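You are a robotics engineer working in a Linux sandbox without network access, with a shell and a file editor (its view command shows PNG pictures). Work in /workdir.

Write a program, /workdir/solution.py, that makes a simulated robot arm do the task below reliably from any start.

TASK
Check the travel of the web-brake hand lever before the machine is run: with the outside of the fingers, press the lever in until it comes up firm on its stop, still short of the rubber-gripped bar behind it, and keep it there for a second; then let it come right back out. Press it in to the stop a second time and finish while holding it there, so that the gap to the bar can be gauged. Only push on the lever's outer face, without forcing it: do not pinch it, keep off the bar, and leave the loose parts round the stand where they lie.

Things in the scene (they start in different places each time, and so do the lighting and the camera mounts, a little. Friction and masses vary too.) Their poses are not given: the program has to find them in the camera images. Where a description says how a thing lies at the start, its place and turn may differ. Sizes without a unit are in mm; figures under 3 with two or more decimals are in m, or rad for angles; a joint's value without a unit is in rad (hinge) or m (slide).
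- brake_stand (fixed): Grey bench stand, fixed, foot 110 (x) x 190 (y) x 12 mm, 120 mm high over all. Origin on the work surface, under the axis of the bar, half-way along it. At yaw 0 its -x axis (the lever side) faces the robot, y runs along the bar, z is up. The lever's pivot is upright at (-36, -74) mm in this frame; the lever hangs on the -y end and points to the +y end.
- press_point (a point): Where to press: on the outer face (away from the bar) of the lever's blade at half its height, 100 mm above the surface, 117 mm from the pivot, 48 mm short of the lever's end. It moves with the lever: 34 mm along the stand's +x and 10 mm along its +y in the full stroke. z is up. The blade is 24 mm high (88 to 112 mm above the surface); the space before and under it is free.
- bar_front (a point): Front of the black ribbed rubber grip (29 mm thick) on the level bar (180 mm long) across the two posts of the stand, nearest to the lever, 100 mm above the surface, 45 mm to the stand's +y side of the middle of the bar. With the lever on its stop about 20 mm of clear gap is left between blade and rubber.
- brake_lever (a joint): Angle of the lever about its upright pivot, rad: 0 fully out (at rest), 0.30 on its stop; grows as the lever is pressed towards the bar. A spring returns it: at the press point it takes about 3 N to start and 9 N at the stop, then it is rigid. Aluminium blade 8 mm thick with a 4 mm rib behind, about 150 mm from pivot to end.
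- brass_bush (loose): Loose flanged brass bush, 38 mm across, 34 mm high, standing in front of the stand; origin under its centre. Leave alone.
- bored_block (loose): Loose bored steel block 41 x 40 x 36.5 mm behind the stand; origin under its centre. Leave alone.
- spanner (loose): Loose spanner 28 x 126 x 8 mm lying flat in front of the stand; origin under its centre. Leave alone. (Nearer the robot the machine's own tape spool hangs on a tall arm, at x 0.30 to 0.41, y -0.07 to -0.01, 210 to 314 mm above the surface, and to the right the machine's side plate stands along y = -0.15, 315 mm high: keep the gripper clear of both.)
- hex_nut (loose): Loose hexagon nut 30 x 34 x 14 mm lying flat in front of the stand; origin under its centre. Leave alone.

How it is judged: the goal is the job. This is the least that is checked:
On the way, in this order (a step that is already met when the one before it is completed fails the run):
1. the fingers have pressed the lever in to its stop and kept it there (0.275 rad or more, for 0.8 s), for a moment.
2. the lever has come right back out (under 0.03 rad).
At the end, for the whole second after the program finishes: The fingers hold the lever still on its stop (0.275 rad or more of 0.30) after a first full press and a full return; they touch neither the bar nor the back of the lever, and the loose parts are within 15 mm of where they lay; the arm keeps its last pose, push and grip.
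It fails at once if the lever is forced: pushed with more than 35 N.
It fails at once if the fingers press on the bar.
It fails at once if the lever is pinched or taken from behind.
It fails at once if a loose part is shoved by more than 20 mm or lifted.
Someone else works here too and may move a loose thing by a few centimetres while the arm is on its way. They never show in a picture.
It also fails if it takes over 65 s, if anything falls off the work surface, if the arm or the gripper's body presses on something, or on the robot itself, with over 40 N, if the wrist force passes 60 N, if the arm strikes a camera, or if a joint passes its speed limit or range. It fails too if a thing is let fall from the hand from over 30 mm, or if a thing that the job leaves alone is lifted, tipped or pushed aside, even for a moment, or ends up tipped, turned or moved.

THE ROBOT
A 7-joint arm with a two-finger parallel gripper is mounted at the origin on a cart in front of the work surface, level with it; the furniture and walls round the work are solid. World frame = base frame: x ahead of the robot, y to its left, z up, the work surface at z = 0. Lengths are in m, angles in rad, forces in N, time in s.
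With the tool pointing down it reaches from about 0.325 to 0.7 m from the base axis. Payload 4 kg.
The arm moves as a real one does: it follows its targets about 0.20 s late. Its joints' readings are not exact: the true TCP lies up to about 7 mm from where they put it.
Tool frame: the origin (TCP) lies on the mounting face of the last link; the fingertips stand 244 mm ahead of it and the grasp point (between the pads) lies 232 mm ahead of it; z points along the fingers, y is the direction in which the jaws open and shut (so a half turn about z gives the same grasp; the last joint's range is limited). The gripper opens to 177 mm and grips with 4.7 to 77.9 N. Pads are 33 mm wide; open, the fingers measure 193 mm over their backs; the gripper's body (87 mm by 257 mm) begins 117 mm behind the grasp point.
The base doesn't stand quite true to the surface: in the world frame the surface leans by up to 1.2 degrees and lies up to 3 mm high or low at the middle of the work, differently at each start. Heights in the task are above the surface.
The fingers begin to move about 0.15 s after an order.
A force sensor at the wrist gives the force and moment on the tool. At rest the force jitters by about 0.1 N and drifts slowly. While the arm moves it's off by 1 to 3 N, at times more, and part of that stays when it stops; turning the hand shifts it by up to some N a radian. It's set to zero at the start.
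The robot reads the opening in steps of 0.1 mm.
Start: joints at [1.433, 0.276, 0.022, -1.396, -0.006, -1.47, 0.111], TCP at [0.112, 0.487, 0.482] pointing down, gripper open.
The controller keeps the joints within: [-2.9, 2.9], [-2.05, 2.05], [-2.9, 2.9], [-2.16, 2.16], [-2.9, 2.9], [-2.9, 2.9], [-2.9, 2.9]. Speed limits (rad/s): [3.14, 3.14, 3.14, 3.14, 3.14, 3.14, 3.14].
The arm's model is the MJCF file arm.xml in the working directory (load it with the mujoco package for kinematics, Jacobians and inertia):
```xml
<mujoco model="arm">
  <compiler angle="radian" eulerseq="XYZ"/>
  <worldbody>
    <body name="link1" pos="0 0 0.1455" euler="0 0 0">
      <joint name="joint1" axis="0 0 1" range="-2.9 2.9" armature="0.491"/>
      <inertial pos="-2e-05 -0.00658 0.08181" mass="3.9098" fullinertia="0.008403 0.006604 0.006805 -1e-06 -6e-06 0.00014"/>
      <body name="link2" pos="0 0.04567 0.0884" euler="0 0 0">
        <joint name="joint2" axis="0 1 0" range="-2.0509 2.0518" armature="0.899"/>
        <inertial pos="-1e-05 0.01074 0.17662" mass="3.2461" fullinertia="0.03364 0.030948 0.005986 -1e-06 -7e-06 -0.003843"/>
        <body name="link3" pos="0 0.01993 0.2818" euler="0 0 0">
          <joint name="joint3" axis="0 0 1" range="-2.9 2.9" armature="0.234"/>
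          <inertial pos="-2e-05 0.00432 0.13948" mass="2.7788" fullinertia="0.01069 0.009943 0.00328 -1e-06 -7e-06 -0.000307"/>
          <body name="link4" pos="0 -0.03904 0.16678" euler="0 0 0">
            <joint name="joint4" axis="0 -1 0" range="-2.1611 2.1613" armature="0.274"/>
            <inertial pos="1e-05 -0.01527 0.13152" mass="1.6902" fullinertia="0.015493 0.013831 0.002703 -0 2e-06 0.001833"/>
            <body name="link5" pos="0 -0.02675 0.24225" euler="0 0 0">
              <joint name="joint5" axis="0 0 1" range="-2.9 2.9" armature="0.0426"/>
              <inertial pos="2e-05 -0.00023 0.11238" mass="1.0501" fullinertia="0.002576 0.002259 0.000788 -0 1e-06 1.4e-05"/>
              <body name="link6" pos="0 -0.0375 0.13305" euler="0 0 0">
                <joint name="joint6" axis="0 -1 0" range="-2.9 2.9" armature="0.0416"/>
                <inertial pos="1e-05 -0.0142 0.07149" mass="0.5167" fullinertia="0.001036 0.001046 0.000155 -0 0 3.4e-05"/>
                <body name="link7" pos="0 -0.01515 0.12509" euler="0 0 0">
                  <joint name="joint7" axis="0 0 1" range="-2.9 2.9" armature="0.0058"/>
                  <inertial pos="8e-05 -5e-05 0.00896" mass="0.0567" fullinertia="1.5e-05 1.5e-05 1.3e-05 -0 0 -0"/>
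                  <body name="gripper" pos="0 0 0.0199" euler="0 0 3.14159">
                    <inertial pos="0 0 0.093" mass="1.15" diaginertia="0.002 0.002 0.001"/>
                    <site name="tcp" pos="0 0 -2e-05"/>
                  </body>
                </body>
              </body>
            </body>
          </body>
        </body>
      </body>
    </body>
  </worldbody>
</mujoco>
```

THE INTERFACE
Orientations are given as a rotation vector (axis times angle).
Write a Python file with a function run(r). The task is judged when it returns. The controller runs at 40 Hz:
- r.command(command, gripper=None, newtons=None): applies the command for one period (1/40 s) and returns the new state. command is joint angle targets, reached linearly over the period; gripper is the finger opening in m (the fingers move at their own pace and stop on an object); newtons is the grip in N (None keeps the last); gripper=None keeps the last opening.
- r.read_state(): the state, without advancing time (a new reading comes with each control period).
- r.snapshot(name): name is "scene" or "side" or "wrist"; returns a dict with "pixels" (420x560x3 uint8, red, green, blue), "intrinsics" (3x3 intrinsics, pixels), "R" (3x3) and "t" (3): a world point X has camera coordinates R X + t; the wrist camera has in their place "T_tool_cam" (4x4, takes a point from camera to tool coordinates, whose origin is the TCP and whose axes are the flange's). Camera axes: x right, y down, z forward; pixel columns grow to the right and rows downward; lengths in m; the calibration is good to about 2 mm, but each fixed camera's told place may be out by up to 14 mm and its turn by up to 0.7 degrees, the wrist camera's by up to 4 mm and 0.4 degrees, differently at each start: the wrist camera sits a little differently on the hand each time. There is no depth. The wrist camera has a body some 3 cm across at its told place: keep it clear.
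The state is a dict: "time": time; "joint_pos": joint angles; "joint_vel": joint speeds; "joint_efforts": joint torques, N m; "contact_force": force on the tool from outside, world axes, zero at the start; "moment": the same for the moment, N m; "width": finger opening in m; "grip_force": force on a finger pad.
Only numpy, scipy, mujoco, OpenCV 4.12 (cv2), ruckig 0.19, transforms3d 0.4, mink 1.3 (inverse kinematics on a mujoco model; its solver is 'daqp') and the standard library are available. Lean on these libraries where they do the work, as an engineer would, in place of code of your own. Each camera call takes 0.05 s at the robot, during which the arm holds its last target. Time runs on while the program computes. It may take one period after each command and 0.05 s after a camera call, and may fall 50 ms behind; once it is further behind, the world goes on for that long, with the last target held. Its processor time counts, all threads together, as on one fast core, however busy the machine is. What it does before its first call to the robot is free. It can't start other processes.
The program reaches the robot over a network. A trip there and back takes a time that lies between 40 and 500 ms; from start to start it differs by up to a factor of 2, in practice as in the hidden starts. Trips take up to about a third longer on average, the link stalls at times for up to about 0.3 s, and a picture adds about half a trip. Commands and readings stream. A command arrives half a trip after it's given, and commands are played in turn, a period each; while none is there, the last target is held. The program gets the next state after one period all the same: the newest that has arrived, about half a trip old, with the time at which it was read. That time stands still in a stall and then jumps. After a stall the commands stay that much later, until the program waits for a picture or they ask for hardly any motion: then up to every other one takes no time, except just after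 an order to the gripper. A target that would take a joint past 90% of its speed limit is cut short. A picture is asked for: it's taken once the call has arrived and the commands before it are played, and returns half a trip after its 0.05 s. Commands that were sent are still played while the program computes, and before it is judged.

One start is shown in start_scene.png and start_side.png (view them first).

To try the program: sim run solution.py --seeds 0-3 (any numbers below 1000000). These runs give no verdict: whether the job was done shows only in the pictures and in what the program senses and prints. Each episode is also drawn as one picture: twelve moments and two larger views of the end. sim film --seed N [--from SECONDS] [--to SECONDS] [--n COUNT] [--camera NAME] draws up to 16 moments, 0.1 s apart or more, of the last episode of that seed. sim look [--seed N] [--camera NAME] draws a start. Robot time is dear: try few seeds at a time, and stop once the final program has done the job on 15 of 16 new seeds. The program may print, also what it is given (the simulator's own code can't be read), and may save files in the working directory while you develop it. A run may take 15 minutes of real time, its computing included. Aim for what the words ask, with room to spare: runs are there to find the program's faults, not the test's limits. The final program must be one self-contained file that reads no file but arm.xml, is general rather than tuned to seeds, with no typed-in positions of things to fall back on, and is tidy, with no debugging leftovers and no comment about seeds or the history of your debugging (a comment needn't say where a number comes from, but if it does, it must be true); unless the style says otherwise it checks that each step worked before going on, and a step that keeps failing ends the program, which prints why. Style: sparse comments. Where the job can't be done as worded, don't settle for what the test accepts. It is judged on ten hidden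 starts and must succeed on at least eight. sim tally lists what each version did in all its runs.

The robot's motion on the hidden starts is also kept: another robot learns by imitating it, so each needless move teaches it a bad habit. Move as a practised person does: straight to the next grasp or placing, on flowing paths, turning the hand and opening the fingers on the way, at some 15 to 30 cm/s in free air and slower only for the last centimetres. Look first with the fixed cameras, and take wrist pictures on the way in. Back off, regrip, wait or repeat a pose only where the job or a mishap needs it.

View /workdir/start_scene.png

View /workdir/start_side.png

```bash
cd /workdir; ls -la; sim --help; sim run --help; sim look --help; sim film --help; nproc; python -V
```

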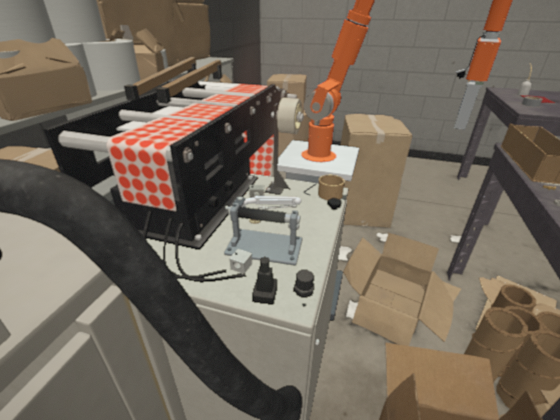

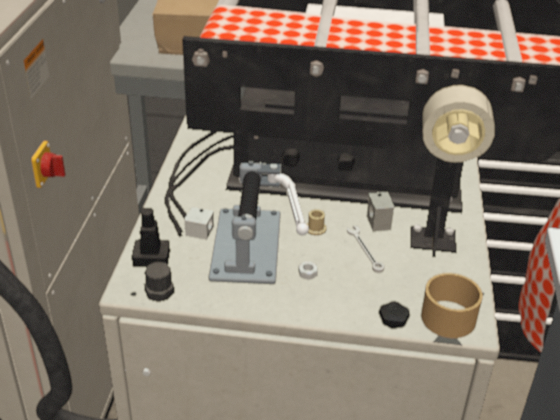

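```text
total 668
drwxr-xr-x  3 agent agent   4096 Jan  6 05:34 .
drwxr-xr-x 23 root  root    4096 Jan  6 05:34 ..
-rw-r--r--  1 agent agent   2415 Jan  1  1970 arm.xml
drwxr-xr-x  2 agent agent   4096 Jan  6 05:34 pics
-rw-r--r--  1 agent agent 322886 Jan  1  1970 start_scene.png
-rw-r--r--  1 agent agent 343763 Jan  1  1970 start_side.png
usage: sim [-h] {run,look,film,tally} ...

positional arguments:
  {run,look,film,tally}

options:
  -h, --help            show this help message and exit
usage: sim run [-h] [--seeds SEEDS] [--film] program

positional arguments:
  program

options:
  -h, --help     show this help message and exit
  --seeds SEEDS
  --film
usage: sim look [-h] [--seed SEED] [--camera CAMERA]

options:
  -h, --help       show this help message and exit
  --seed SEED
  --camera CAMERA
usage: sim film [-h] [--seed SEED] [--from START] [--to STOP] [--n N]
                [--camera CAMERA]

options:
  -h, --help       show this help message and exit
  --seed SEED
  --from START
  --to STOP
  --n N
  --camera CAMERA
4
Python 3.13.15
```

```bash
cd /workdir; for s in 0 1 2 3; do sim look --seed $s; done; sim look --seed 0 --camera wrist; ls -la pics; sim tally
```

```text
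picture: /workdir/pics/look_1.png
picture: /workdir/pics/look_2.png
picture: /workdir/pics/look_3.png
picture: /workdir/pics/look_4.png
picture: /workdir/pics/look_5.png
total 1512
drwxr-xr-x 2 agent agent   4096 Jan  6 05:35 .
drwxr-xr-x 3 agent agent   4096 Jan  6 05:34 ..
-rw-r--r-- 1 agent agent 304205 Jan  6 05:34 look_1.png
-rw-r--r-- 1 agent agent 317752 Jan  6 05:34 look_2.png
-rw-r--r-- 1 agent agent 320445 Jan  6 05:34 look_3.png
-rw-r--r-- 1 agent agent 322727 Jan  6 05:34 look_4.png
-rw-r--r-- 1 agent agent 265539 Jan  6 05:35 look_5.png
no runs yet
```

```bash
cd /workdir; mkdir -p data; cat > probe.py <<'E'
import pickle, time, numpy as np
def run(r):
    d={n:r.snapshot(n) for n in ("scene","side","wrist")}
    d['state']=r.read_state()
    import os
    k=len([f for f in os.listdir('/workdir/data') if f.startswith('p')])
    pickle.dump(d,open(f'/workdir/data/p{k}.pkl','wb'))
    np.set_printoptions(precision=4,suppress=True)
    print(k,d['state'])
    for n in ("scene","side"):
        print(n,d[n]['intrinsics'],-np.array(d[n]['R']).T@d[n]['t'],d[n]['R'])
    print(d['wrist']['intrinsics'],d['wrist']['T_tool_cam'])
E
sim run probe.py --seeds 0; ls data pics
```

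View /workdir/pics/look_5.png

```text
seed 0: ran (1.77 s)
  peaks (forces smoothed over 0.04 s; joint_speed as a share of its limit): {'wrist_N': 0.56, 'joint_speed': 0.0}
  printed:
    0 {'time': 0.45, 'joint_pos': array([ 1.4347,  0.2799,  0.0261, -1.4   , -0.004 , -1.4676,  0.1119]), 'joint_vel': array([ 0.0016, -0.003 , -0.0063,  0.0057,  0.0007, -0.0016, -0.0029]), 'joint_efforts': array([ -0.0429, -21.9426,  -1.0349,  11.4618,  -1.0326,  -0.1731,
             0.0066]), 'contact_force': array([ 0.016 , -0.1377, -0.3297]), 'moment': array([-0.0157, -0.0007, -0.0008]), 'grip_force': 0.0, 'width': 0.17736000000000002}
    scene [[314.1723   0.     276.2198]
     [  0.     314.1723 208.6706]
     [  0.       0.       1.    ]] [1.2882 0.1848 0.5411] [[-0.2912  0.9567 -0.0006]
     [ 0.495   0.1501 -0.8558]
     [-0.8187 -0.2495 -0.5172]]
    side [[794.1769   0.     272.4953]
     [  0.     794.1769 207.0168]
     [  0.       0.       1.    ]] [0.4682 1.0315 0.8738] [[-0.9933 -0.1155 -0.0062]
     [-0.0639  0.5934 -0.8024]
     [ 0.0963 -0.7966 -0.5968]]
    [[310.0517   0.     281.6234]
     [  0.     310.0517 208.8554]
     [  0.       0.       1.    ]] [[ 0.0001 -0.9775 -0.2108  0.0712]
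     [ 1.      0.      0.0006  0.0005]
     [-0.0006 -0.2108  0.9775  0.0212]
     [ 0.      0.      0.      1.    ]]
1 run
data:
p0.pkl

pics:
look_1.png
look_2.png
look_3.png
look_4.png
look_5.png
```

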